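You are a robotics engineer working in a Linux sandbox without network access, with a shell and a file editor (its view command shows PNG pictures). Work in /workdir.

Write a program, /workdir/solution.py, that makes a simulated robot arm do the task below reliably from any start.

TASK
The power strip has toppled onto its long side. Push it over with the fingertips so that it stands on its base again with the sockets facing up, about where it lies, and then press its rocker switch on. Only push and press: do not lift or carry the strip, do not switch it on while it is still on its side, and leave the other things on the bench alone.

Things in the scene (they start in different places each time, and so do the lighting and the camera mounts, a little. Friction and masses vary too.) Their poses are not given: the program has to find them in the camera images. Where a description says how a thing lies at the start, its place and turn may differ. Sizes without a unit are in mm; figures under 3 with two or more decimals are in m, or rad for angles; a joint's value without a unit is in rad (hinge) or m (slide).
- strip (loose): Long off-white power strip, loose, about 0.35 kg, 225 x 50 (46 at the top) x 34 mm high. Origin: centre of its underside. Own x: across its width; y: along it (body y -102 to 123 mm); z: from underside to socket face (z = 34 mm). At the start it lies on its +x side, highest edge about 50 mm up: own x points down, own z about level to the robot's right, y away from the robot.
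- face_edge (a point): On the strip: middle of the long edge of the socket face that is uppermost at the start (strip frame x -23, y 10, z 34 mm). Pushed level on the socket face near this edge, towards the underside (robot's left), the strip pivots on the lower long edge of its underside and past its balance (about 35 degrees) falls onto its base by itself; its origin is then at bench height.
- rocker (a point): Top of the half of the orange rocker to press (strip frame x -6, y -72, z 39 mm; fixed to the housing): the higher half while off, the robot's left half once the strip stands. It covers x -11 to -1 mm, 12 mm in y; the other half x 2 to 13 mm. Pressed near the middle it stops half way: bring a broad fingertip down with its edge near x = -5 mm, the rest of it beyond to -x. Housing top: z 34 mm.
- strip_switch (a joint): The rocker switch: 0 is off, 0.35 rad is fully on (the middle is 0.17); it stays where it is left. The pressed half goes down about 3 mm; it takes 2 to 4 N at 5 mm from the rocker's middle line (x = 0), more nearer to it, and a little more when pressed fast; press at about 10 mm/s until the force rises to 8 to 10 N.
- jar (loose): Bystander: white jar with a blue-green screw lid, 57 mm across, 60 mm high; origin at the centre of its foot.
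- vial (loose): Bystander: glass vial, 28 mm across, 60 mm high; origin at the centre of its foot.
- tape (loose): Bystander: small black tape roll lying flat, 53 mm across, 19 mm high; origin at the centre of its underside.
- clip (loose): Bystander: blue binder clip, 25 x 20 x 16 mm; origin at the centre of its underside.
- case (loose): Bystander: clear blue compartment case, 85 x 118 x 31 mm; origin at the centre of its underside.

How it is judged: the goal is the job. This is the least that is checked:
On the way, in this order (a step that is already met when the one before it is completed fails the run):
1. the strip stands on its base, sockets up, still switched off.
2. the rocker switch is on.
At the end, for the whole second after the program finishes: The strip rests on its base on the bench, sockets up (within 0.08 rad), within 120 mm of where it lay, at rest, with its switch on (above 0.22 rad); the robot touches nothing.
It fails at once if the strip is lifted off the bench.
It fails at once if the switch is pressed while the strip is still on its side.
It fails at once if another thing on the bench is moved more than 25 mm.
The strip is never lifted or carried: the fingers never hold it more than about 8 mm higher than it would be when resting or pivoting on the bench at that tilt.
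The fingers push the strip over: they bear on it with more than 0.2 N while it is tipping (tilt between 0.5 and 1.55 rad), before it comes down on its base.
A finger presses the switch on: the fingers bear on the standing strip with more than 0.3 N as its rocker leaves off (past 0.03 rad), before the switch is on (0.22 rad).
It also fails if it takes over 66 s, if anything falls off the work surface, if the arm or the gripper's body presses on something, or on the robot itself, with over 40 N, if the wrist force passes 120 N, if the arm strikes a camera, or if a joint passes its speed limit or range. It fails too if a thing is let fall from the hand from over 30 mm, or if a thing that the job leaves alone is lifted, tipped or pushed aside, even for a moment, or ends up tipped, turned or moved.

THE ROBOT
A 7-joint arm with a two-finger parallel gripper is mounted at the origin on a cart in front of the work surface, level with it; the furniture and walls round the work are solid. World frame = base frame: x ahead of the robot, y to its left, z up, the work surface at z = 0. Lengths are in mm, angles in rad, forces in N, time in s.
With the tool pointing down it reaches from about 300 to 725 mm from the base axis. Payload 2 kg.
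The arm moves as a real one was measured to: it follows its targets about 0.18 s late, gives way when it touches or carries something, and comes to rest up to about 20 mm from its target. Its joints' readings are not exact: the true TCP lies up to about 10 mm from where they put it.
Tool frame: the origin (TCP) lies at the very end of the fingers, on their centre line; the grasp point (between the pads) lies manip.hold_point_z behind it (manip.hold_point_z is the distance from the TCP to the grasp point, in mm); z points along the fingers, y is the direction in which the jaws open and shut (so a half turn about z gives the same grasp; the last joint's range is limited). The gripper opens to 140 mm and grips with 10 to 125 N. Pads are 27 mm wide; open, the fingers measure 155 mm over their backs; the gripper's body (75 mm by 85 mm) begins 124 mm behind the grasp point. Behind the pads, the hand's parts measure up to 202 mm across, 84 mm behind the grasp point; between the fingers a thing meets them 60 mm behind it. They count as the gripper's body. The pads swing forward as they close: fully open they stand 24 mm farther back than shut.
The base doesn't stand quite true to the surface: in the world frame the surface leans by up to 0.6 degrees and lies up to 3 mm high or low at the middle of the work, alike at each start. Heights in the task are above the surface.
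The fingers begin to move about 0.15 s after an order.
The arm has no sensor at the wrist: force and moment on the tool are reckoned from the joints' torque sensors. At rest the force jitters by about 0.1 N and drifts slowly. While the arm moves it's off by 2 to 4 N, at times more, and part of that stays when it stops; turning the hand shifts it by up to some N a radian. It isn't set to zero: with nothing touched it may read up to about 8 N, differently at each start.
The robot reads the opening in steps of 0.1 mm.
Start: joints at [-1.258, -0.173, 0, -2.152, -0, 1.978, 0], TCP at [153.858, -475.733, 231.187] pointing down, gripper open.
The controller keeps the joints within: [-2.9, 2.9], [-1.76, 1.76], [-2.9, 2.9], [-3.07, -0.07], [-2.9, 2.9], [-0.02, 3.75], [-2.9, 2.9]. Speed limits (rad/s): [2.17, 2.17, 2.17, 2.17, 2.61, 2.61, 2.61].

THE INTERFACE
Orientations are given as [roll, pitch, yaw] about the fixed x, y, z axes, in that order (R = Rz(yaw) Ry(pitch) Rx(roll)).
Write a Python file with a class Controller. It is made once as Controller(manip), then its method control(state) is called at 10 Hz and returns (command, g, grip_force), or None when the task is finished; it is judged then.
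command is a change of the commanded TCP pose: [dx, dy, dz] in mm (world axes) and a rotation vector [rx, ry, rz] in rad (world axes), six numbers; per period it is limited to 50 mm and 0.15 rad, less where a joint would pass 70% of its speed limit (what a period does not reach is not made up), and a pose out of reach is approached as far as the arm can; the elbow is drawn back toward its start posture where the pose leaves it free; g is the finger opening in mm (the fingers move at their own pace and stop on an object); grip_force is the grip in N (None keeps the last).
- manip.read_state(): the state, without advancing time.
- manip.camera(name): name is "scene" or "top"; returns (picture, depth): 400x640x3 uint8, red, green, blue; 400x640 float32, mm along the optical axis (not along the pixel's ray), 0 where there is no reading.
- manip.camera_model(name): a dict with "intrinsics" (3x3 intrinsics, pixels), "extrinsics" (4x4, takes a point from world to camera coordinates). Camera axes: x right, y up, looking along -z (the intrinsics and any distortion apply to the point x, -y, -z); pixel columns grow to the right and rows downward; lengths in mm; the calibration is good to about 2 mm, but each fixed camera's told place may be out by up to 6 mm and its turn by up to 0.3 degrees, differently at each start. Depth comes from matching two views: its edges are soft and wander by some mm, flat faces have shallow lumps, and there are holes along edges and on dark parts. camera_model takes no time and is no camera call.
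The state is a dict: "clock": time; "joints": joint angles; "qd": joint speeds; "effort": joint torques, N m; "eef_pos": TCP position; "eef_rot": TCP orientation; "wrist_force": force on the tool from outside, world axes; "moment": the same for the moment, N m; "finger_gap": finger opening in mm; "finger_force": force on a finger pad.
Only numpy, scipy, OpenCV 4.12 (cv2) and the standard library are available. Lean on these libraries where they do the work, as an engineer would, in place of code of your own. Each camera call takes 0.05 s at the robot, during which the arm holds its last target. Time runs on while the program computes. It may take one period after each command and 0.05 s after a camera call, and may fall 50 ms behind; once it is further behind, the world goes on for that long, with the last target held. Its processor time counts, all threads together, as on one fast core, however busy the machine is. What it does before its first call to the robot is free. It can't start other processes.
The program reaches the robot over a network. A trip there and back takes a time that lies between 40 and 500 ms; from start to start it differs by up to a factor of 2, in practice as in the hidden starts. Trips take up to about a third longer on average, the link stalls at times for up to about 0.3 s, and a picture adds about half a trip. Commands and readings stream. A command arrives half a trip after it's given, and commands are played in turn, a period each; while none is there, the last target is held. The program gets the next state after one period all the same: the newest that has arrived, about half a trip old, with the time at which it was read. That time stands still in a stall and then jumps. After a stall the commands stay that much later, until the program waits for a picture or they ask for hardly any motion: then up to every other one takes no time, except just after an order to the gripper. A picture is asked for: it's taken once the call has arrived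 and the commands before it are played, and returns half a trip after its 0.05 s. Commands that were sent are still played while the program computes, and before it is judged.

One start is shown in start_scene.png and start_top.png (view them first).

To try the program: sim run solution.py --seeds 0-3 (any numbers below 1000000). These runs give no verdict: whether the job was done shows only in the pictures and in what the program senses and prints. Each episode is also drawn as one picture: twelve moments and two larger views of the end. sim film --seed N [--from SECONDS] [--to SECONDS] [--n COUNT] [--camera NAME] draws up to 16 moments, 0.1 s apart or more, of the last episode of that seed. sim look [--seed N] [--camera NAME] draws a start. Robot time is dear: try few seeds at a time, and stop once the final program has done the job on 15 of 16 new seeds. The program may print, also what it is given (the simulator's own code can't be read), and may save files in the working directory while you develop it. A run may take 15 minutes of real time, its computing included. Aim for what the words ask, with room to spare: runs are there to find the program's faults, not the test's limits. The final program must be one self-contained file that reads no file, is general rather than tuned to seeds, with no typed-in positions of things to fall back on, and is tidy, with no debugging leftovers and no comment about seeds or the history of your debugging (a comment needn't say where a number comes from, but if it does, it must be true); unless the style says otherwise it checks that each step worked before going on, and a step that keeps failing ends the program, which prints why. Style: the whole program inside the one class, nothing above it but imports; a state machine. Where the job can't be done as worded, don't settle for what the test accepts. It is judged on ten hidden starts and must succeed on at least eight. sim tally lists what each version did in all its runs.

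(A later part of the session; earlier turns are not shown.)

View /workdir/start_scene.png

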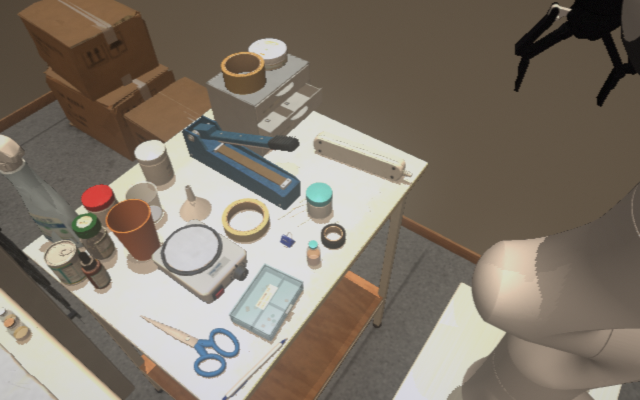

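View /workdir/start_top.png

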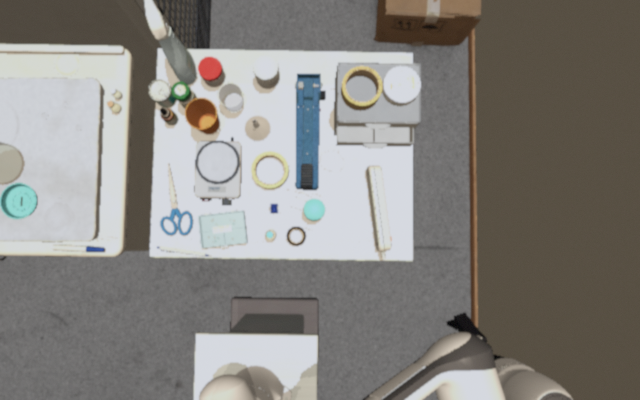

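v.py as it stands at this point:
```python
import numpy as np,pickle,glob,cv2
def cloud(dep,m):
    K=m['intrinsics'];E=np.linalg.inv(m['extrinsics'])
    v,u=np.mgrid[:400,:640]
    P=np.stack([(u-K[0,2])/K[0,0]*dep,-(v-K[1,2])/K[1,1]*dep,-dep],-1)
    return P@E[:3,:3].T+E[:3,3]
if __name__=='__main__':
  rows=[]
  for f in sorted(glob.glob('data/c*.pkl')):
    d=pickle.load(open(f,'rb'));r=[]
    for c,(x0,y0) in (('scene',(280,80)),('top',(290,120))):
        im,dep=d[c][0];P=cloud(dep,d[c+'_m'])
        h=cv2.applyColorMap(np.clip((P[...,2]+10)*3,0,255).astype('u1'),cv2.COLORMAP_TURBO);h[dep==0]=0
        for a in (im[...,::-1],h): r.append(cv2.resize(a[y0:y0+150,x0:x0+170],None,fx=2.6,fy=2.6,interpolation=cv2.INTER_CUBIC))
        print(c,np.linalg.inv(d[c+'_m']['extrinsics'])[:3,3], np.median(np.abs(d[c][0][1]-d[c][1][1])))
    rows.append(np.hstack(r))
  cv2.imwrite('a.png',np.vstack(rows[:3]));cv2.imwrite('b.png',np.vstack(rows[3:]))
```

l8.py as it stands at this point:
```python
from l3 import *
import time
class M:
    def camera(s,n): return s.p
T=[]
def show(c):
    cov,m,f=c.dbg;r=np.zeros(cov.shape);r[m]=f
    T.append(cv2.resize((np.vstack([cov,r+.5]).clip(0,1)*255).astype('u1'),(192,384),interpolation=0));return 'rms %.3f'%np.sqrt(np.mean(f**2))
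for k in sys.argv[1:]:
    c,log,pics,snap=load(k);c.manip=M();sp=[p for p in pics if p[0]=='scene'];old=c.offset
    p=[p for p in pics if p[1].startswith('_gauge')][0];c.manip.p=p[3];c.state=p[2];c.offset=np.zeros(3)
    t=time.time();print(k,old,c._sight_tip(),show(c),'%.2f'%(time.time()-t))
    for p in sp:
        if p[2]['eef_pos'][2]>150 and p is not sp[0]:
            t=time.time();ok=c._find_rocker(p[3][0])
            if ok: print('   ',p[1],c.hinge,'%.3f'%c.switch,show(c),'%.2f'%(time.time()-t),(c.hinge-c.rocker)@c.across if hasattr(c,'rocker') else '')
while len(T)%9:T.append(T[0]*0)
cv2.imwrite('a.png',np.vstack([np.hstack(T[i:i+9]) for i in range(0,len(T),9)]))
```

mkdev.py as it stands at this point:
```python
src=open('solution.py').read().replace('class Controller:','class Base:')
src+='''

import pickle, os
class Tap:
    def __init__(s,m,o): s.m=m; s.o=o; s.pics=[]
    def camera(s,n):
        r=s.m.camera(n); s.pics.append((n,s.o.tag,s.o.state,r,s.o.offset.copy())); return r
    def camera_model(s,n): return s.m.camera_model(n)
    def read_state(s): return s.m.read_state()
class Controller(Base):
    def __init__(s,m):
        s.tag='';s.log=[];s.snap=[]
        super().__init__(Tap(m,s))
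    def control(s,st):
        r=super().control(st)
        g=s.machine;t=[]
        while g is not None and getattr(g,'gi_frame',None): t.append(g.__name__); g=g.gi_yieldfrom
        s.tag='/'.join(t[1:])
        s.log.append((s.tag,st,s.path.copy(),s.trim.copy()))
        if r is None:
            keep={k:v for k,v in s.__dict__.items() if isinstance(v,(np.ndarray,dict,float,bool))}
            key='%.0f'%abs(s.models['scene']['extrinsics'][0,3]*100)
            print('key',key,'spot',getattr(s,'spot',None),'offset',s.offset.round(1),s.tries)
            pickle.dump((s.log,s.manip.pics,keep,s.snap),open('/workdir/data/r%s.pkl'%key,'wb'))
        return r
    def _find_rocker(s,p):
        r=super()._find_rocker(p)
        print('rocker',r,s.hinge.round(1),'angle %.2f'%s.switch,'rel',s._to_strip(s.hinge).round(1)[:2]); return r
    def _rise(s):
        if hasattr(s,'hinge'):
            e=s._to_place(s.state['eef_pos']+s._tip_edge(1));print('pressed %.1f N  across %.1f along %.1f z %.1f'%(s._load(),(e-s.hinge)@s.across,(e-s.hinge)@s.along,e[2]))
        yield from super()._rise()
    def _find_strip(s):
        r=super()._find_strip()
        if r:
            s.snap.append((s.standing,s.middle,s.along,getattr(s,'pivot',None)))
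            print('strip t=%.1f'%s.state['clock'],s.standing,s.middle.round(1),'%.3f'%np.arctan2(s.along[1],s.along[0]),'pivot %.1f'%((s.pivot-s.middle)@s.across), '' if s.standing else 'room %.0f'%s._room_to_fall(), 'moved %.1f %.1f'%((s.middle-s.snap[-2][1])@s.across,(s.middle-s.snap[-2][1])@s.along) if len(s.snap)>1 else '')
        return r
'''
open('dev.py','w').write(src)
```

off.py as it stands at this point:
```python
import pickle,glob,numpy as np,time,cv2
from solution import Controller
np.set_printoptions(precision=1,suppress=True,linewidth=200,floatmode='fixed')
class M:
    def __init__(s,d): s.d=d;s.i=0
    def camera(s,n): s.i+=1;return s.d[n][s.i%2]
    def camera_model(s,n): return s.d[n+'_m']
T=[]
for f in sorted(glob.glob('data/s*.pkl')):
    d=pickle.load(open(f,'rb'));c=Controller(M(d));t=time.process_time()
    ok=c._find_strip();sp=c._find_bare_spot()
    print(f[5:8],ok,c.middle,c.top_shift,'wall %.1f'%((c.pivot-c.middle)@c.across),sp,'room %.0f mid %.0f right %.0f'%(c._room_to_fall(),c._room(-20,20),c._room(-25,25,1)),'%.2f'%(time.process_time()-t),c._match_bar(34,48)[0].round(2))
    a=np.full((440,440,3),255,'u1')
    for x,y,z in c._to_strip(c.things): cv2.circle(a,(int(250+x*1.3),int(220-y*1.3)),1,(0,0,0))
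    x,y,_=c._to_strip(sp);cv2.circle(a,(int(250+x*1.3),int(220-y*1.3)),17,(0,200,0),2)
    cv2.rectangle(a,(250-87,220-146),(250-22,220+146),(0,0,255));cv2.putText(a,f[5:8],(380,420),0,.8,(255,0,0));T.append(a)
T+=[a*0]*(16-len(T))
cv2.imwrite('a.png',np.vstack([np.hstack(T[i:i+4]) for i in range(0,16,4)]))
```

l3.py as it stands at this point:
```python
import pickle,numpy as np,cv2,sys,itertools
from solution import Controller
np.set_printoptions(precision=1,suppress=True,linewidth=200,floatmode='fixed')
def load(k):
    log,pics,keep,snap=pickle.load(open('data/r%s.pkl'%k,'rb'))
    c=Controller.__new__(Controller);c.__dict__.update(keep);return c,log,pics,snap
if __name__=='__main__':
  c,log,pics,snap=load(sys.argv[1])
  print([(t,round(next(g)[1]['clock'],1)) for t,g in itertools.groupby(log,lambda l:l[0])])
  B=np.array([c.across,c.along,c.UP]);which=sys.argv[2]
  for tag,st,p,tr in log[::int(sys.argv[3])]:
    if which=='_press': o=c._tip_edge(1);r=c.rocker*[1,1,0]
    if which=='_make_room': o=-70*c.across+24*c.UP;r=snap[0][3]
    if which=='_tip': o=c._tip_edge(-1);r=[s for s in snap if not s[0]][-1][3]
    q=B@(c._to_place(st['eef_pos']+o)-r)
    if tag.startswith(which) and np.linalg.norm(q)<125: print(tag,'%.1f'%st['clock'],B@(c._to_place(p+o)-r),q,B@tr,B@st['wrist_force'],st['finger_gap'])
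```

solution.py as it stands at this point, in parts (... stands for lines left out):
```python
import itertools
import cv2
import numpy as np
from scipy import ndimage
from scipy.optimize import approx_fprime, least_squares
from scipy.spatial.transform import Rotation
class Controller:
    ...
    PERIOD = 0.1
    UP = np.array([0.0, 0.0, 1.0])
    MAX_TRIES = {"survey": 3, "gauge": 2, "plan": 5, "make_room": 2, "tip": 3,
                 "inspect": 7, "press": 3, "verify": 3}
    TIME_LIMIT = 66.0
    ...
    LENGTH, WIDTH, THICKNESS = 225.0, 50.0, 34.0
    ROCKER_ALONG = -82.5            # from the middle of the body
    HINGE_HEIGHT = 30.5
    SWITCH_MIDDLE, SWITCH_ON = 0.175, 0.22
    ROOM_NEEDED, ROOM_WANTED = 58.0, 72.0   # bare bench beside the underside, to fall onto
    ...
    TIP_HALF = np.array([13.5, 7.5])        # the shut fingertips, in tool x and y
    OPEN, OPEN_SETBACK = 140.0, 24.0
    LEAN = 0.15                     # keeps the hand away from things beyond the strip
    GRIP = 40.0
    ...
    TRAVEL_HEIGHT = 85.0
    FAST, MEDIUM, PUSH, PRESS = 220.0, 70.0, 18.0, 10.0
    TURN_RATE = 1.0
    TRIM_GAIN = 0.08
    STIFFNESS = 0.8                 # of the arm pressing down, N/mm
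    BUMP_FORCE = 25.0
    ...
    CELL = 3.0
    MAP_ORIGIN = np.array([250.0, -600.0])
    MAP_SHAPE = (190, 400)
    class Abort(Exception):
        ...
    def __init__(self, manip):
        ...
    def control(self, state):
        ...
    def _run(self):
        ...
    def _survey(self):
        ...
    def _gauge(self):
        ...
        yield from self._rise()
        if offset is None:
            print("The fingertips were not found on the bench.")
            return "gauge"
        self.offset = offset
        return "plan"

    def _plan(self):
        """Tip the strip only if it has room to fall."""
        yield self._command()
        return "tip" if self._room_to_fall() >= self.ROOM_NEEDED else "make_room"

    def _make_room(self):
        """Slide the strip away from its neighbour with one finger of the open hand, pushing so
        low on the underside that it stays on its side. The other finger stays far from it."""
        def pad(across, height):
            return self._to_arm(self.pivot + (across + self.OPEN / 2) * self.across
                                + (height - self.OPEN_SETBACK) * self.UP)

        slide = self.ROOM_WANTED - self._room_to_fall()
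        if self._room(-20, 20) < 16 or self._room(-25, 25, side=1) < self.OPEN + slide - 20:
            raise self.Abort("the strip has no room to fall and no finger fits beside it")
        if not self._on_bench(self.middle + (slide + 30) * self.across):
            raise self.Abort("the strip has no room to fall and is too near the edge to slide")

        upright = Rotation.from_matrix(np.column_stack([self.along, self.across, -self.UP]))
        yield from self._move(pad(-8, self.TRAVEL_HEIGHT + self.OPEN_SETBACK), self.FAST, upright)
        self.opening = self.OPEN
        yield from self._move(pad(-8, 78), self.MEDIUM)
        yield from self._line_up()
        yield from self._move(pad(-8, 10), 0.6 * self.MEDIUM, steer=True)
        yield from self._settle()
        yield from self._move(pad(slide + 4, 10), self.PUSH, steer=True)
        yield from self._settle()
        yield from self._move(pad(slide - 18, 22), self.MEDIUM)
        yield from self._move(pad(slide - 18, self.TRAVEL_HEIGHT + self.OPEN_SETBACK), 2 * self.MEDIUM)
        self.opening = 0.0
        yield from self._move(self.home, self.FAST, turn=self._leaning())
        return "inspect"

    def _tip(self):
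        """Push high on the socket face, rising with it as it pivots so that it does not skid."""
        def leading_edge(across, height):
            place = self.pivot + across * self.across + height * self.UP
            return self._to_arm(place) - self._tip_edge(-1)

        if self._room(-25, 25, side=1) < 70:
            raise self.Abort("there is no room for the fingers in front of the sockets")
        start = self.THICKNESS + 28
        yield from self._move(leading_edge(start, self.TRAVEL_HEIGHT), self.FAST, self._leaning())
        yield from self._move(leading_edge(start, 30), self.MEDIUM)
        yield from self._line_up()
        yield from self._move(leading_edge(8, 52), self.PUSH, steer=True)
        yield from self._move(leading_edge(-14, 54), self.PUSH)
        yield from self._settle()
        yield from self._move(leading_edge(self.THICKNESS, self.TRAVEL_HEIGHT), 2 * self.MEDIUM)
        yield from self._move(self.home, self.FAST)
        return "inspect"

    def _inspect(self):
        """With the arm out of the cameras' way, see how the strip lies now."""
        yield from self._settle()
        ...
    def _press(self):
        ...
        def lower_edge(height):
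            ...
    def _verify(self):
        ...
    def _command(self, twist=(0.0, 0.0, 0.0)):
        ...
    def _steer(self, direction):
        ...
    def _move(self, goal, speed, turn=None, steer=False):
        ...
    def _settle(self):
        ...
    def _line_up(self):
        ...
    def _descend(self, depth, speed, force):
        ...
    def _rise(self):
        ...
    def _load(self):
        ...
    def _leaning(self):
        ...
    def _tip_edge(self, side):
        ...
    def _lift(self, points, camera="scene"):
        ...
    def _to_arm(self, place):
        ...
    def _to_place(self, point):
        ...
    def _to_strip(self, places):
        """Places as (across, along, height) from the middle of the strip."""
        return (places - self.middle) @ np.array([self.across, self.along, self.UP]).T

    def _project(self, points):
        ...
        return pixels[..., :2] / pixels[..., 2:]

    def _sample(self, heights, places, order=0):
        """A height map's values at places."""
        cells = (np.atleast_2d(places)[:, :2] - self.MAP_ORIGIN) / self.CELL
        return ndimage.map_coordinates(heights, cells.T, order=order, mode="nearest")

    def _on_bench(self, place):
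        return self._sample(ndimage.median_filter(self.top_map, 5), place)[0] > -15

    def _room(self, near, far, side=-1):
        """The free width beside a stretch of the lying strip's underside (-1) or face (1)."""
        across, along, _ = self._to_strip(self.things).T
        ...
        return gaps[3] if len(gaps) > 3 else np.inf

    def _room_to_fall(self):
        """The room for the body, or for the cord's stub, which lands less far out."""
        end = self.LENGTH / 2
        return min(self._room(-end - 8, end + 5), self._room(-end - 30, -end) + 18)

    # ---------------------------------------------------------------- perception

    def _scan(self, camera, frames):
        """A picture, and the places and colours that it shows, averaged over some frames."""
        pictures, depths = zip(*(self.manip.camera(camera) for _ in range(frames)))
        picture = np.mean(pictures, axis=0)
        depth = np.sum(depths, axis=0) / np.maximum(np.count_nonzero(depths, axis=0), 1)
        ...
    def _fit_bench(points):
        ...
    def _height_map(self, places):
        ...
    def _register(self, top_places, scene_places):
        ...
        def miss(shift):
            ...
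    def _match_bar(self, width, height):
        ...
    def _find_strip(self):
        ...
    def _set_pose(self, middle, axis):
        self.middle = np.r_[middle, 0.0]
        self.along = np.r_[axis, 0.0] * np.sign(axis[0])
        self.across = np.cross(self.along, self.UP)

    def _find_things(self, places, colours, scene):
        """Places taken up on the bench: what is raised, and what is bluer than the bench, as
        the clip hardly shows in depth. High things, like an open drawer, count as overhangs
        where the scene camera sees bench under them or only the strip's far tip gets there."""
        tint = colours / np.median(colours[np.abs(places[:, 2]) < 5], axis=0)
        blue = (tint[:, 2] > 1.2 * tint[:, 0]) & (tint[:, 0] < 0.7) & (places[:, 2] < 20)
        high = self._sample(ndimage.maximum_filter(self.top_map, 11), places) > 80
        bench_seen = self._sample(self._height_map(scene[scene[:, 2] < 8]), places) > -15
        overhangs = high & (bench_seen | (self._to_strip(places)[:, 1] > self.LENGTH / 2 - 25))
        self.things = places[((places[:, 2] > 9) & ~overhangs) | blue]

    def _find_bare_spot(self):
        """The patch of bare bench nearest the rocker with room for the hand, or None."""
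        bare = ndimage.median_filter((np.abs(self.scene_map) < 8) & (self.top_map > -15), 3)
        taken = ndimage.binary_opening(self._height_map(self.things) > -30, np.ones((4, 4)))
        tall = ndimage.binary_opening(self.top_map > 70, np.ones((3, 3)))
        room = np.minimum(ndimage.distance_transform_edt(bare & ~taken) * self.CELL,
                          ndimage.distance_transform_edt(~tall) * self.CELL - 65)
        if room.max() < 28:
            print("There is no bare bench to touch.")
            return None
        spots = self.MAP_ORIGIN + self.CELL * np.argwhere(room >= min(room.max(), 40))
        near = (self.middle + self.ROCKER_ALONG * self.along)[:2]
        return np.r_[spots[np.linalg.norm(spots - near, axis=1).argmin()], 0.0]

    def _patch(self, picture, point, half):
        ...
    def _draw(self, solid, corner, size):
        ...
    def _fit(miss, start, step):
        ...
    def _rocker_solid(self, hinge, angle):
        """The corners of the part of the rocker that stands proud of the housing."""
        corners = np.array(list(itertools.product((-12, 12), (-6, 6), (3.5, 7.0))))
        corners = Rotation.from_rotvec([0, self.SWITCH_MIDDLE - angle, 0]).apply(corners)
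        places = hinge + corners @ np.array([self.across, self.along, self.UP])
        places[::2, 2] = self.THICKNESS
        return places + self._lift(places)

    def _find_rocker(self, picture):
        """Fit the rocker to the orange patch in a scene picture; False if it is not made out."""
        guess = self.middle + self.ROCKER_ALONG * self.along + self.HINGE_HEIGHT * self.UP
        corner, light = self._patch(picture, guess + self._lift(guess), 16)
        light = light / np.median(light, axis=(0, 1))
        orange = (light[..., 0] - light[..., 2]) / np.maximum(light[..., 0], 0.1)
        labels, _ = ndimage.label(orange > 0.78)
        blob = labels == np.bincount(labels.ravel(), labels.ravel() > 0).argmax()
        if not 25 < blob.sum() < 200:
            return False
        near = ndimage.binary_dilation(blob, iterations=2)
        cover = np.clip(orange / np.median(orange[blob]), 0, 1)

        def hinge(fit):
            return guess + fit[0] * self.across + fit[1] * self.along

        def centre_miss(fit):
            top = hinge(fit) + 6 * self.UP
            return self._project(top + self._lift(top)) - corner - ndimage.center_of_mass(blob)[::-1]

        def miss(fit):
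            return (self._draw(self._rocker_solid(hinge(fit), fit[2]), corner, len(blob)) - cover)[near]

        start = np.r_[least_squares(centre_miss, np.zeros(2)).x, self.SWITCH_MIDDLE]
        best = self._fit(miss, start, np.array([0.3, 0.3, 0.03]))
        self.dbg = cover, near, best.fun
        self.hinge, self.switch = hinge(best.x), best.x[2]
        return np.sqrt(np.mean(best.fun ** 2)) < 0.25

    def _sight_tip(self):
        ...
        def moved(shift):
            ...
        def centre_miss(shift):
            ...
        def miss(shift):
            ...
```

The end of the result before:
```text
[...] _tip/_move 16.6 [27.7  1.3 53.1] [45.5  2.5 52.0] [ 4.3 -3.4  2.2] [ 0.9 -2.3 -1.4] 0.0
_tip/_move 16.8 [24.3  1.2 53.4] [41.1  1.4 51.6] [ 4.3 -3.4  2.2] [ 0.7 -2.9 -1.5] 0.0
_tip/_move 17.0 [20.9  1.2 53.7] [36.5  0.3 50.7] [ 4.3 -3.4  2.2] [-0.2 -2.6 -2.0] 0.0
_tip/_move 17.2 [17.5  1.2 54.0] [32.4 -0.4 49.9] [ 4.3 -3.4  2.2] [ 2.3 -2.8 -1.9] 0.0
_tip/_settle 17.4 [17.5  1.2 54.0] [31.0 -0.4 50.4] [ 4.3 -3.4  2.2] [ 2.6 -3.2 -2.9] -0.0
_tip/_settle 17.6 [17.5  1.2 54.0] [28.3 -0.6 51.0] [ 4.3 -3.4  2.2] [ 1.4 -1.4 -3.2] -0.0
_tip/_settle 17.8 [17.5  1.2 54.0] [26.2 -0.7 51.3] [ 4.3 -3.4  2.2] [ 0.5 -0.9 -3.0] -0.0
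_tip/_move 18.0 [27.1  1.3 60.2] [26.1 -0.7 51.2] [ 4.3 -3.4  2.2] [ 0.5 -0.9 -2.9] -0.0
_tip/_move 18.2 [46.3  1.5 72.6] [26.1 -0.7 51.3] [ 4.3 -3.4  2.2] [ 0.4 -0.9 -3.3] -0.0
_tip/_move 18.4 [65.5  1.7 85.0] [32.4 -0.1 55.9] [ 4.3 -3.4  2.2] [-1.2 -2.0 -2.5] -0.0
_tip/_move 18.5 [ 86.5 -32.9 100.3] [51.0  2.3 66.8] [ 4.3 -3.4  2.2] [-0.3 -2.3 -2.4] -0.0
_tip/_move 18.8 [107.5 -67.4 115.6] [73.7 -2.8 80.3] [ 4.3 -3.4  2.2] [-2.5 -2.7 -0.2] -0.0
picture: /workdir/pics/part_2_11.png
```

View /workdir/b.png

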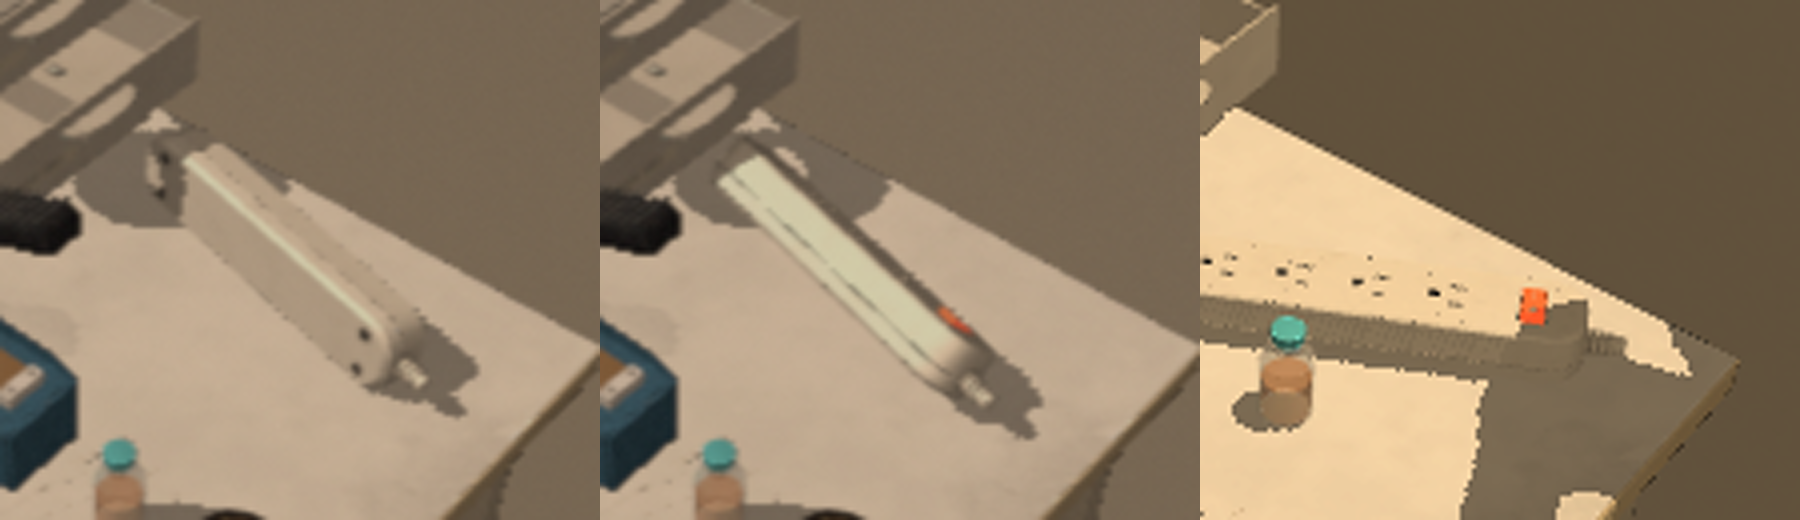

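```bash
cd /workdir; for k in 26876 30462; do python3 l3.py $k _tip 1 | awk 'NR>1' | grep -B14 -A6 -m1 '_tip/_settle' | cut -c1-120; echo; done; cat > l9.py <<'E'
from l3 import *
from v import cloud
c,log,pics,snap=load('27321');_,c.middle,c.along,_=snap[0];c.across=np.cross(c.along,c.UP)
T=[]
for p in [p for p in pics if p[0]=='scene' and p[2]['eef_pos'][2]>150]:
    P=cloud(cv2.medianBlur(p[3][1],3),c.models['scene'])[p[3][1]>0];q=c._to_strip(P-c._lift(P))
    a=np.full((500,1700,3),255,'u1')
    for x,y,z in q[(abs(q[:,0])<90)&(abs(q[:,1])<90)&(q[:,2]>-10)]: cv2.circle(a,(int(300+x*4),int(480-z*4)),1,(0,0,0))
    for x,y,z in q[(abs(q[:,0]+25)<20)&(q[:,1]>40)&(q[:,2]>-10)]: cv2.circle(a,(int(450+y*4),int(480-z*4)),1,(0,0,0))
    for x,y,z in q[(abs(q[:,0])<70)&(q[:,1]>40)&(q[:,2]>40)&(q[:,2]<100)]: cv2.circle(a,(int(1450+x*3),int(600-y*3)),1,(255,0,0) if z<58 else (0,160,0) if z<78 else (0,0,255))
    for z in(0,50,60): cv2.line(a,(0,480-z*4),(1200,480-z*4),(0,0,255))
    cv2.line(a,(900,0),(900,500),(0,0,255));T.append(a)
cv2.imwrite('a.png',np.vstack(T))
E
python3 l9.py; sim film --seed 11 --from 25 --to 25 --n 1 --camera top
```

View /workdir/a.png

View /workdir/pics/film_23_11.png

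```text
_tip/_move 32.8 [ 8.0 -0.5 52.0] [24.6  0.7 47.4] [ 2.3 -0.3  2.0] [2.4 1.2 2.7] 0.0
_tip/_move 32.9 [ 6.3 -0.4 52.2] [22.9  0.8 48.3] [ 2.3 -0.3  2.0] [2.8 0.5 2.2] 0.0
_tip/_move 33.0 [ 4.6 -0.4 52.3] [21.1  0.7 49.2] [ 2.3 -0.3  2.0] [2.9 0.4 1.8] 0.0
_tip/_move 33.1 [ 2.9 -0.4 52.5] [19.3  0.8 50.0] [ 2.3 -0.3  2.0] [3.8 1.0 2.3] 0.0
_tip/_move 33.2 [ 1.2 -0.3 52.6] [17.5  0.8 50.6] [ 2.3 -0.3  2.0] [2.1 1.1 2.2] 0.0
_tip/_move 33.3 [-0.5 -0.3 52.8] [15.7  0.8 51.2] [ 2.3 -0.3  2.0] [1.7 1.5 2.3] 0.0
_tip/_move 33.4 [-2.2 -0.2 52.9] [13.8  0.8 51.8] [ 2.3 -0.3  2.0] [1.4 1.7 1.8] 0.0
_tip/_move 33.5 [-3.8 -0.2 53.1] [11.9  0.8 52.3] [ 2.3 -0.3  2.0] [2.3 0.8 1.3] 0.0
_tip/_move 33.6 [-5.5 -0.2 53.2] [ 9.9  0.7 52.5] [ 2.3 -0.3  2.0] [1.2 0.7 1.9] 0.0
_tip/_move 33.7 [-7.2 -0.1 53.4] [ 7.4  0.4 52.0] [ 2.3 -0.3  2.0] [1.6 0.6 1.4] 0.0
_tip/_move 33.8 [-8.9 -0.1 53.5] [ 4.5 -0.1 51.1] [ 2.3 -0.3  2.0] [ 1.2 -0.6  1.5] 0.0
_tip/_move 33.9 [-10.6  -0.1  53.7] [ 2.4 -0.5 50.2] [ 2.3 -0.3  2.0] [ 1.6 -0.1  0.9] 0.0
_tip/_move 34.0 [-12.3  -0.0  53.8] [ 0.1 -0.6 49.5] [ 2.3 -0.3  2.0] [ 1.1 -0.7  0.9] 0.0
_tip/_move 34.1 [-14.0   0.0  54.0] [-1.5 -0.6 49.5] [ 2.3 -0.3  2.0] [1.0 0.0 1.5] 0.0
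_tip/_settle 34.2 [-14.0   0.0  54.0] [-3.1 -0.6 49.8] [ 2.3 -0.3  2.0] [ 0.5 -0.5  0.8] 0.0
_tip/_settle 34.3 [-14.0   0.0  54.0] [-4.9 -0.5 50.2] [ 2.3 -0.3  2.0] [-0.1  0.1  0.9] 0.0
_tip/_settle 34.4 [-14.0   0.0  54.0] [-6.5 -0.5 50.5] [ 2.3 -0.3  2.0] [-0.6  0.3  1.2] 0.0
_tip/_settle 34.5 [-14.0   0.0  54.0] [-7.4 -0.6 50.7] [ 2.3 -0.3  2.0] [-0.2  1.3  1.5] 0.0
_tip/_settle 34.6 [-14.0   0.0  54.0] [-7.7 -0.8 50.9] [ 2.3 -0.3  2.0] [-0.1  0.9  1.4] 0.0
_tip/_settle 34.7 [-14.0   0.0  54.0] [-7.6 -1.0 50.9] [ 2.3 -0.3  2.0] [-0.1  0.6  1.3] 0.0
_tip/_settle 34.8 [-14.0   0.0  54.0] [-7.4 -1.2 50.8] [ 2.3 -0.3  2.0] [0.1 0.8 1.3] 0.0

_tip/_move 15.2 [ 8.0  0.0 52.0] [25.2  2.9 48.2] [ 4.0 -4.2  2.5] [ 5.7  0.6 -2.5] 0.0
_tip/_move 15.3 [ 6.3  0.0 52.2] [23.4  2.8 49.1] [ 4.0 -4.2  2.5] [ 5.9  0.8 -1.9] 0.0
_tip/_move 15.4 [ 4.6  0.0 52.3] [21.6  2.6 50.0] [ 4.0 -4.2  2.5] [ 5.7  1.2 -1.3] 0.0
_tip/_move 15.5 [ 2.9  0.0 52.5] [20.1  2.4 50.6] [ 4.0 -4.2  2.5] [ 5.6  0.5 -1.7] 0.0
_tip/_move 15.7 [ 1.2  0.0 52.6] [17.9  1.9 51.3] [ 4.0 -4.2  2.5] [ 6.2  0.1 -1.9] 0.0
_tip/_move 15.7 [-0.5  0.0 52.8] [16.2  1.6 51.7] [ 4.0 -4.2  2.5] [ 5.5 -0.8 -1.3] 0.0
_tip/_move 15.8 [-2.2  0.0 52.9] [14.2  1.2 52.1] [ 4.0 -4.2  2.5] [ 5.5 -1.2 -1.5] 0.0
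_tip/_move 15.9 [-3.8  0.0 53.1] [12.2  0.9 52.3] [ 4.0 -4.2  2.5] [ 5.6 -1.3 -1.2] 0.0
_tip/_move 16.1 [-5.5  0.0 53.2] [10.2  0.4 52.3] [ 4.0 -4.2  2.5] [ 5.8 -1.7 -0.4] 0.0
_tip/_move 16.1 [-7.2  0.0 53.4] [ 8.1 -0.1 52.1] [ 4.0 -4.2  2.5] [ 6.2 -0.5 -0.8] 0.0
_tip/_move 16.2 [-8.9  0.0 53.5] [ 5.8 -0.7 51.8] [ 4.0 -4.2  2.5] [ 5.1 -1.1 -0.4] 0.0
_tip/_move 16.4 [-10.6   0.0  53.7] [ 3.2 -1.5 51.2] [ 4.0 -4.2  2.5] [ 5.1 -0.7 -1.5] 0.0
_tip/_move 16.4 [-12.3   0.0  53.8] [ 1.1 -2.2 50.7] [ 4.0 -4.2  2.5] [ 4.8 -0.8 -1.1] 0.0
_tip/_move 16.6 [-14.0  -0.0  54.0] [-0.9 -2.6 50.4] [ 4.0 -4.2  2.5] [ 4.4 -1.0 -1.1] 0.0
_tip/_settle 16.6 [-14.0  -0.0  54.0] [-2.6 -2.7 50.5] [ 4.0 -4.2  2.5] [ 4.1 -1.4 -1.0] 0.0
_tip/_settle 16.7 [-14.0  -0.0  54.0] [-4.0 -2.7 50.7] [ 4.0 -4.2  2.5] [ 4.6 -1.5 -0.6] 0.0
_tip/_settle 16.9 [-14.0  -0.0  54.0] [-5.8 -2.7 51.0] [ 4.0 -4.2  2.5] [ 4.1 -1.4 -0.9] 0.0
_tip/_settle 16.9 [-14.0  -0.0  54.0] [-7.0 -2.8 51.2] [ 4.0 -4.2  2.5] [ 4.5 -1.5 -1.4] 0.0
_tip/_settle 17.1 [-14.0  -0.0  54.0] [-7.6 -2.8 51.4] [ 4.0 -4.2  2.5] [ 4.7 -1.2 -1.0] 0.0
_tip/_settle 17.1 [-14.0  -0.0  54.0] [-7.6 -2.9 51.4] [ 4.0 -4.2  2.5] [ 4.6 -1.4 -1.1] 0.0
_tip/_settle 17.2 [-14.0  -0.0  54.0] [-7.7 -3.0 51.4] [ 4.0 -4.2  2.5] [ 4.5 -1.4 -1.1] 0.0

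picture: /workdir/pics/part_3_11.png
```

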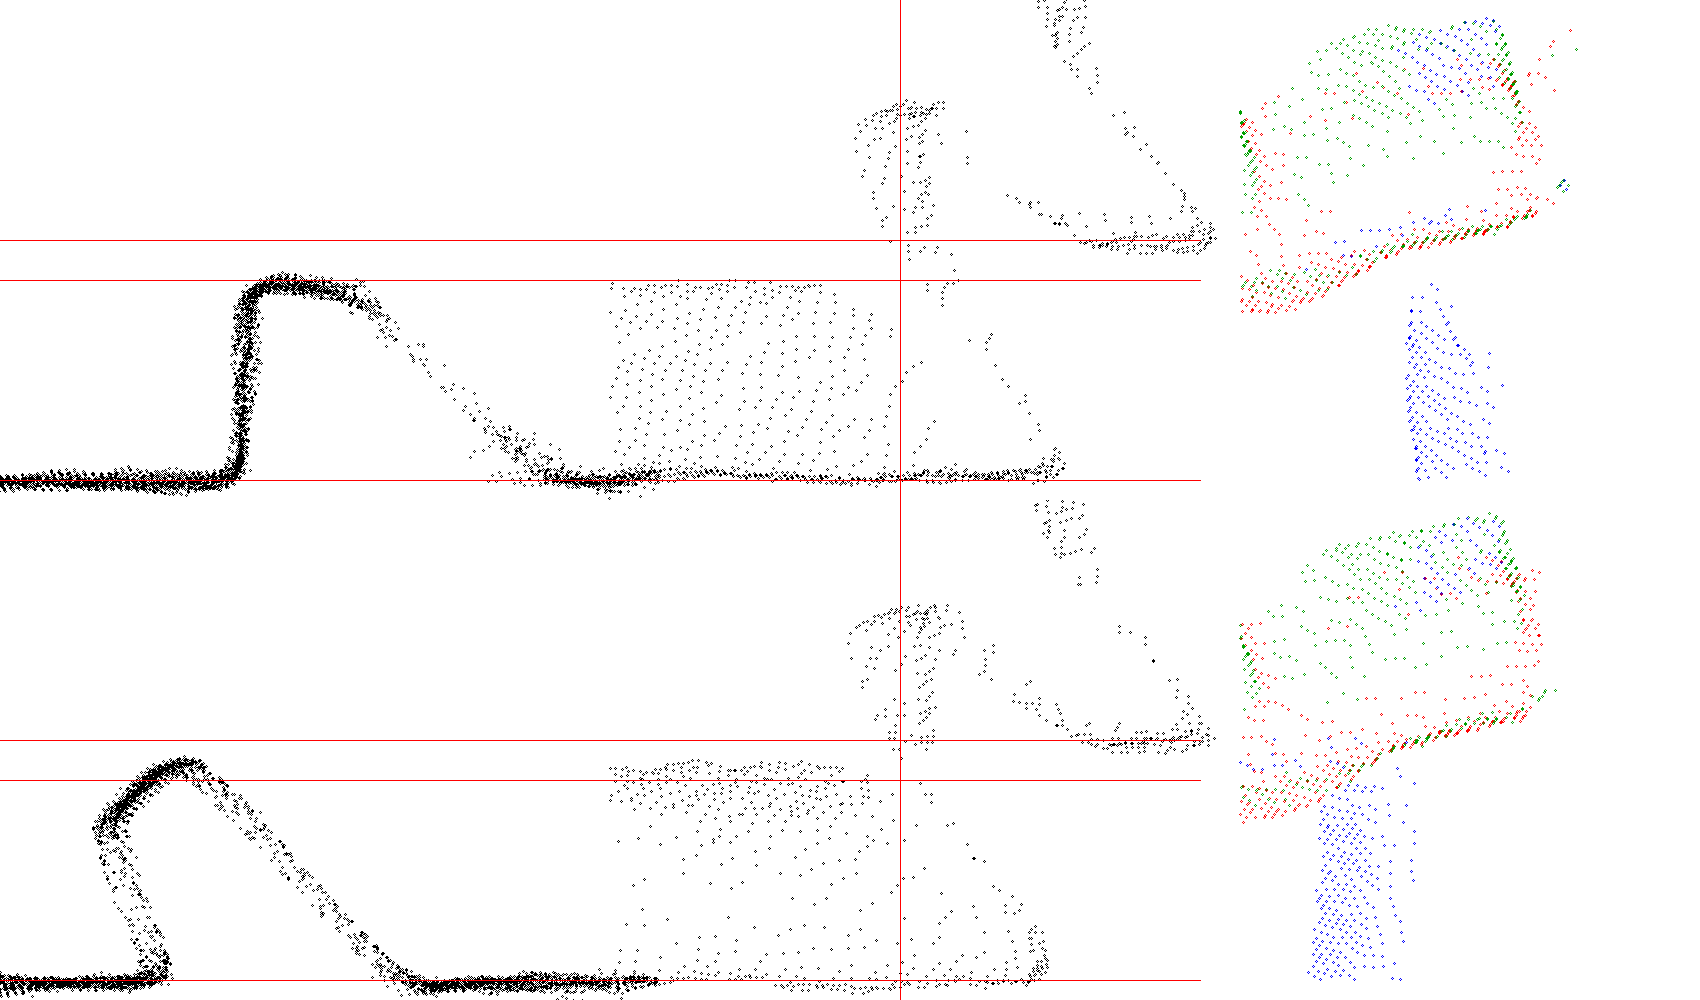

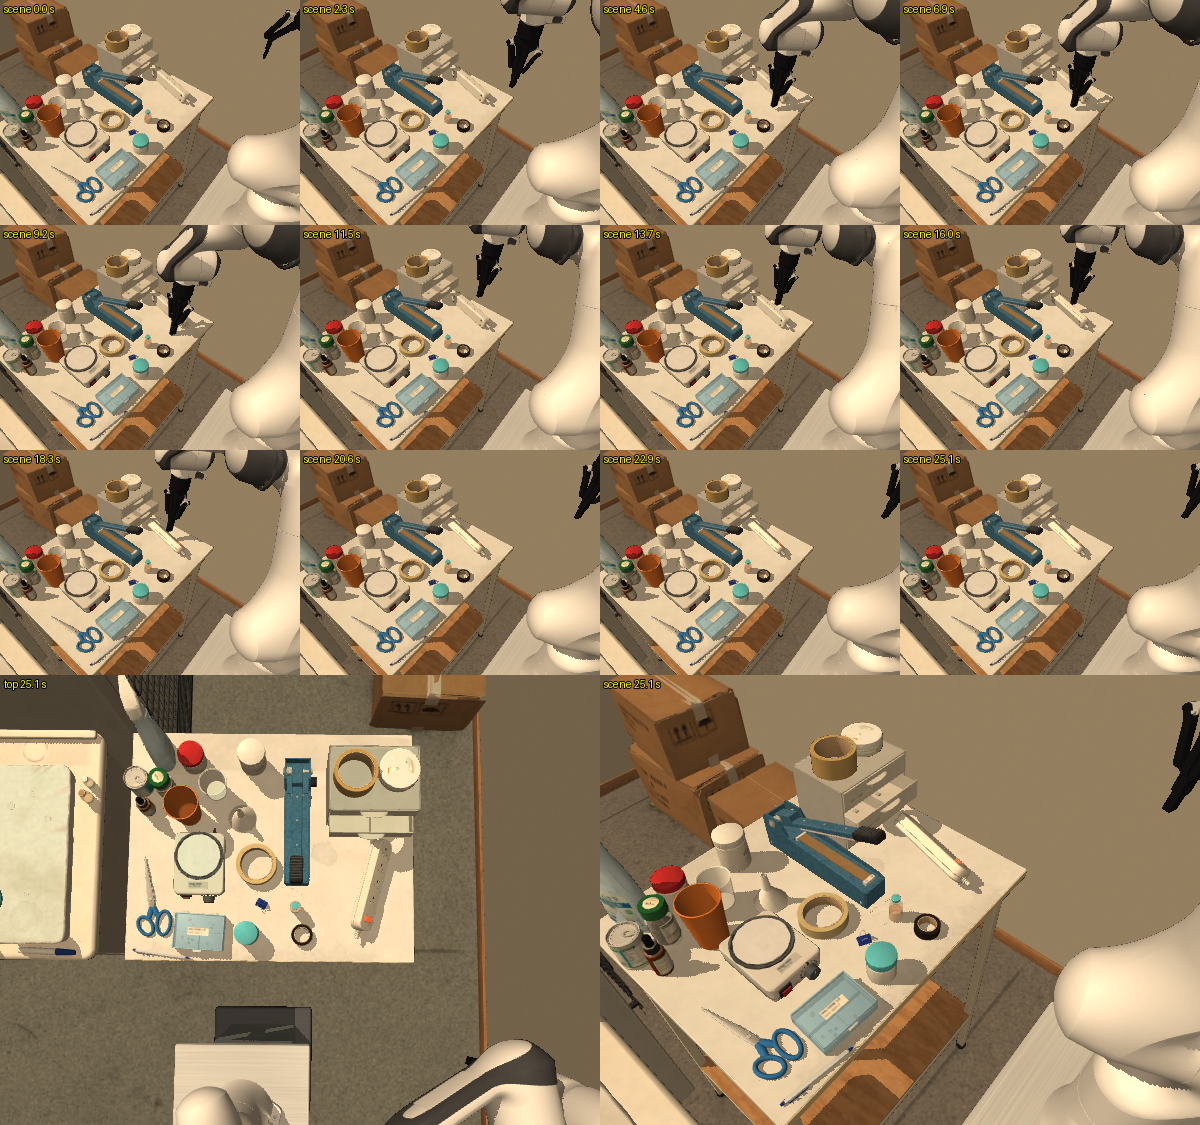

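```bash
cd /workdir; python3 - <<'E'
s=open('solution.py').read()
def rep(a,b):
    global s
    assert a in s,a
    s=s.replace(a,b)
def between(a,b,new):
    global s
    i=s.index(a);j=s.index(b,i);s=s[:i]+new+s[j:]
between("    def _plan(self):","    def _tip(self):",'''    def _plan(self):
        """Tip the strip if it can fall freely; if not, choose a slide that frees it."""
        yield self._command()
        cramped = self._room_to_fall() < self.ROOM_NEEDED
        may_catch = self._end_clearance() < 0 and not self.tries["make_room"]
        if not cramped and not may_catch:
            return "tip"
        slides = [np.array([out, -slant * out, 0.0]) for out in range(18, 62, 2) for slant in (0, 0.6)]
        slides = [slide for slide in slides
                  if self._room_to_fall(slide) >= self.ROOM_WANTED and self._stays_on_bench(slide)]
        if not slides:
            if cramped:
                raise self.Abort("the strip has no room to fall, nor anywhere to slide to")
            return "tip"
        self.slide = next((slide for slide in slides if self._end_clearance(slide) > 8), slides[0])
        return "make_room"

    def _make_room(self):
        """Slide the strip with one finger of the open hand, pushing so low on the underside
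        that it stays on its side. The other finger stays far from it."""
        out = self.slide[0]
        slant = -self.slide[1] / out
        aim = slant * self.THICKNESS / 2    # puts the line of the push through the strip's middle

        def pad(across, height):
            return self._to_arm(self.pivot + (across + self.OPEN / 2) * self.across
                                + (aim - slant * max(across, 0)) * self.along
                                + (height - self.OPEN_SETBACK) * self.UP)

        if (self._room(aim - 20, aim + 20) < 16
                or self._room(-60, 35, side=1) < self.OPEN + out - 15):
            raise self.Abort("the strip has no room to fall and the fingers do not fit beside it")
        upright = Rotation.from_matrix(np.column_stack([self.along, self.across, -self.UP]))
        above = self.TRAVEL_HEIGHT + self.OPEN_SETBACK
        yield from self._move(pad(-8, above), self.FAST, upright)
        self.opening = self.OPEN
        yield from self._move(pad(-8, 78), self.MEDIUM)
        yield from self._line_up()
        yield from self._move(pad(-8, 10), 0.6 * self.MEDIUM, steer=True)
        yield from self._settle()
        yield from self._move(pad(0, 10), self.PUSH, steer=True)
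        yield from self._move(pad(out + 4, 10), self.PUSH, steer=True)
        yield from self._settle()
        yield from self._move(self.path - 22 * self.across + 12 * self.UP, self.MEDIUM)
        yield from self._move(self.path + (above - 22) * self.UP, 2 * self.MEDIUM)
        self.opening = 0.0
        yield from self._move(self.home, self.FAST, self._leaning())
        return "inspect"

''')
rep("leading_edge(-14, 54), self.PUSH)","leading_edge(-28, 54), 1.3 * self.PUSH)")
between("    def _on_bench","    # ---------------------------------------------------------------- perception",'''    def _room(self, near, far, side=-1, slide=0.0):
        """The free width beside a stretch of the lying strip's underside (-1) or face (1)."""
        across, along, _ = (self.things - slide).T
        gaps = np.sort(side * across[(along > near) & (along < far) & (side * across > 0)])
        return gaps[3] - self.THICKNESS / 2 if len(gaps) > 3 else np.inf    # skips stray points

    def _room_to_fall(self, slide=0.0):
        """The room for the body, or for the cord's stub, which lands less far out."""
        end = self.LENGTH / 2
        return min(self._room(-end - 8, end + 5, slide=slide),
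                   self._room(-end - 30, -end, slide=slide) + 18)

    def _end_clearance(self, slide=0.0):
        """From the strip's far end to any overhang above where its top edge rises as it tips."""
        across, along, _ = (self.overhangs - slide).T
        ahead = along[(across > -self.WIDTH) & (across < self.THICKNESS / 2) & (along > 0)]
        return ahead.min(initial=np.inf) - self.LENGTH / 2

    def _stays_on_bench(self, slide):
        """Whether the middle part of the strip would still lie well inside the bench's edge."""
        flank = slide + np.array([[self.THICKNESS / 2 + 5, -35, 0], [self.THICKNESS / 2 + 5, 35, 0]])
        return bool((self._sample(self.top_map, self.middle + flank @ self.axes) > -15).all())

''')
rep("(places - self.middle) @ np.array([self.across, self.along, self.UP]).T","(places - self.middle) @ self.axes.T")
rep("corners @ np.array([self.across, self.along, self.UP])","corners @ self.axes")
rep("        self.across = np.cross(self.along, self.UP)\n","        self.across = np.cross(self.along, self.UP)\n        self.axes = np.array([self.across, self.along, self.UP])\n")
between('        """Places taken up on the bench',"    def _find_bare_spot",'''        """Sort what is near the strip, in its own axes, into things on the bench and overhangs.

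        A thing is raised, or bluer than the bench, as the clip hardly shows in depth. A high one,
        like an open drawer, overhangs where bench is seen under it or only the far end gets there.
        """
        local = self._to_strip(places)
        tint = colours / np.median(colours[np.abs(places[:, 2]) < 5], axis=0)
        blue = (tint[:, 2] > 1.2 * tint[:, 0]) & (tint[:, 0] < 0.7) & (places[:, 2] < 20)
        high = self._sample(ndimage.maximum_filter(self.top_map, 11), places) > 80
        bench_seen = self._sample(self._height_map(scene[scene[:, 2] < 8]), places) > -15
        hangs = high & (bench_seen | (local[:, 1] > self.LENGTH / 2 - 25))
        # The strip's blurred outline, with its stub, and wide enough for it to lie tilted.
        own = (local[:, :2] > [-29, -150]).all(axis=1) & (local[:, :2] < [50, 130]).all(axis=1)
        other = ~own & (np.hypot(local[:, 0], local[:, 1]) < 300)
        self.things = local[other & (((places[:, 2] > 9) & ~hangs) | blue)]
        self.overhangs = local[hangs & (places[:, 2] > 70)]

''')
rep("self._height_map(self.things) > -30","self._height_map(self.middle + self.things @ self.axes) > -30")
between("        light = light / np.median(light, axis=(0, 1))","        def hinge(fit)",'''        bright = light[..., 1] >= np.percentile(light[..., 1], 60)
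        light = light / np.median(light[bright], axis=0)
        orange = light[..., 0] - light[..., 1]
        peak = np.percentile(orange, 98.5)
        labels, _ = ndimage.label(orange > 0.55 * peak)
        blob = labels == labels.flat[orange.argmax()]
        if peak < 0.2 or not 25 < blob.sum() < 200:
            return False
        near = ndimage.binary_dilation(blob, iterations=2)
        behind = orange[tuple(ndimage.distance_transform_edt(near, return_indices=True)[1])]
        cover = np.clip((orange - behind) / np.maximum(np.median(orange[blob]) - behind, 0.1), 0, 1)

''')
open('solution.py','w').write(s)
m=open('mkdev.py').read()
m=m.replace("        r=super().control(st)\n","        try: r=super().control(st)\n        except Exception:\n            import traceback;traceback.print_exc();r=None\n")
m=m.replace("        print('rocker',r,","        if not r: print('rocker not found');return r\n        print('rocker',r,").replace("'room %.0f'%s._room_to_fall()","'room %.0f end %.0f'%(s._room_to_fall(),s._end_clearance())").replace("s.offset.round(1),s.tries","s.offset.round(1),'slide',getattr(s,'slide',None),list(s.tries.values())")
open('mkdev.py','w').write(m)
E
cat > off.py <<'E'
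import pickle,glob,numpy as np,time,cv2
from solution import Controller
np.set_printoptions(precision=1,suppress=True,linewidth=200,floatmode='fixed')
class M:
    def __init__(s,d): s.d=d;s.i=0
    def camera(s,n): s.i+=1;return s.d[n][s.i%2]
    def camera_model(s,n): return s.d[n+'_m']
for f in sorted(glob.glob('data/s*.pkl')):
    d=pickle.load(open(f,'rb'));c=Controller(M(d));t=time.process_time()
    ok=c._find_strip();sp=c._find_bare_spot();c._command=lambda:0;g=c._plan();next(g)
    try: next(g)
    except StopIteration as e: r=e.value
    print(f[5:8],ok,c.middle,sp,'room %.0f end %.0f mid %.0f right %.0f'%(c._room_to_fall(),c._end_clearance(),c._room(-20,20),c._room(-60,35,1)),r,getattr(c,'slide',''),'%.2f'%(time.process_time()-t))
E
python3 off.py; sed -i 's/c.__dict__.update(keep);return/c.__dict__.update(keep);c.axes=np.array([c.across,c.along,c.UP]);return/' l3.py; sed -i 's/,(c.hinge-c.rocker)@c.across if.*$/)/' l8.py; python3 l8.py 30508 26876 30462
```

```text
s00 True [ 515.4 -239.1    0.0] [ 388.0 -285.0    0.0] room 71 end 8 mid 71 right inf tip  0.85
s01 True [ 497.9 -341.3    0.0] [ 442.0 -255.0    0.0] room 120 end 27 mid 175 right inf tip  0.82
s02 True [ 473.1 -333.8    0.0] [ 427.0 -240.0    0.0] room 163 end 45 mid 181 right inf tip  0.86
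s03 True [ 485.2 -343.0    0.0] [ 454.0 -249.0    0.0] room 126 end 35 mid 195 right inf tip  0.83
s04 True [ 516.0 -330.3    0.0] [ 448.0 -255.0    0.0] room 133 end -9 mid 155 right inf make_room [ 18.0 -10.8   0.0] 0.82
s05 True [ 503.0 -203.5    0.0] [ 388.0 -273.0    0.0] room 35 end 28 mid 43 right inf make_room [38.0  0.0  0.0] 0.89
s11 True [ 520.2 -326.7    0.0] [ 445.0 -249.0    0.0] room 134 end -12 mid 151 right inf make_room [ 20.0 -12.0   0.0] 0.80
s13 True [ 520.1 -224.6    0.0] [ 391.0 -228.0    0.0] room 43 end -12 mid 55 right inf make_room [ 34.0 -20.4   0.0] 0.85
s14 True [ 507.4 -310.5    0.0] [ 391.0 -306.0    0.0] room 39 end 27 mid 149 right inf make_room [ 34.0 -20.4   0.0] 0.79
s15 True [ 452.9 -290.9    0.0] [ 382.0 -303.0    0.0] room 114 end inf mid 178 right inf tip  0.86
s16 True [ 495.5 -261.1    0.0] [ 394.0 -201.0    0.0] room 22 end 24 mid 22 right inf make_room [50.0  0.0  0.0] 0.84
s17 True [ 513.3 -339.9    0.0] [ 463.0 -261.0    0.0] room 127 end 6 mid 127 right inf tip  0.82
s19 True [ 515.6 -279.6    0.0] [ 400.0 -240.0    0.0] room 45 end 11 mid 147 right inf make_room [28.0  0.0  0.0] 0.83
s23 True [ 448.4 -249.3    0.0] [ 382.0 -285.0    0.0] room 38 end 89 mid 83 right inf make_room [34.0  0.0  0.0] 0.82
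30508 [ 1.2  5.3 -1.6] [ 0.7  6.2 -1.6] rms 0.046 0.01
    _inspect/_settle [ 426.0 -182.3   30.5] 0.038 rms 0.069 0.02
    _press/_settle [ 425.8 -182.9   30.5] 0.345 rms 0.084 0.01
26876 [-5.6 13.1 -3.6] [-5.6 13.1 -3.6] rms 0.103 0.01
    _inspect/_settle [ 422.7 -263.3   30.5] 0.041 rms 0.077 0.02
    _verify/_settle [ 422.8 -263.8   30.5] 0.304 rms 0.079 0.01
30462 [-0.7  7.7 -7.9] [-0.7  7.7 -7.9] rms 0.106 0.01
    _inspect/_settle [ 439.9 -268.7   30.5] 0.044 rms 0.086 0.02
```

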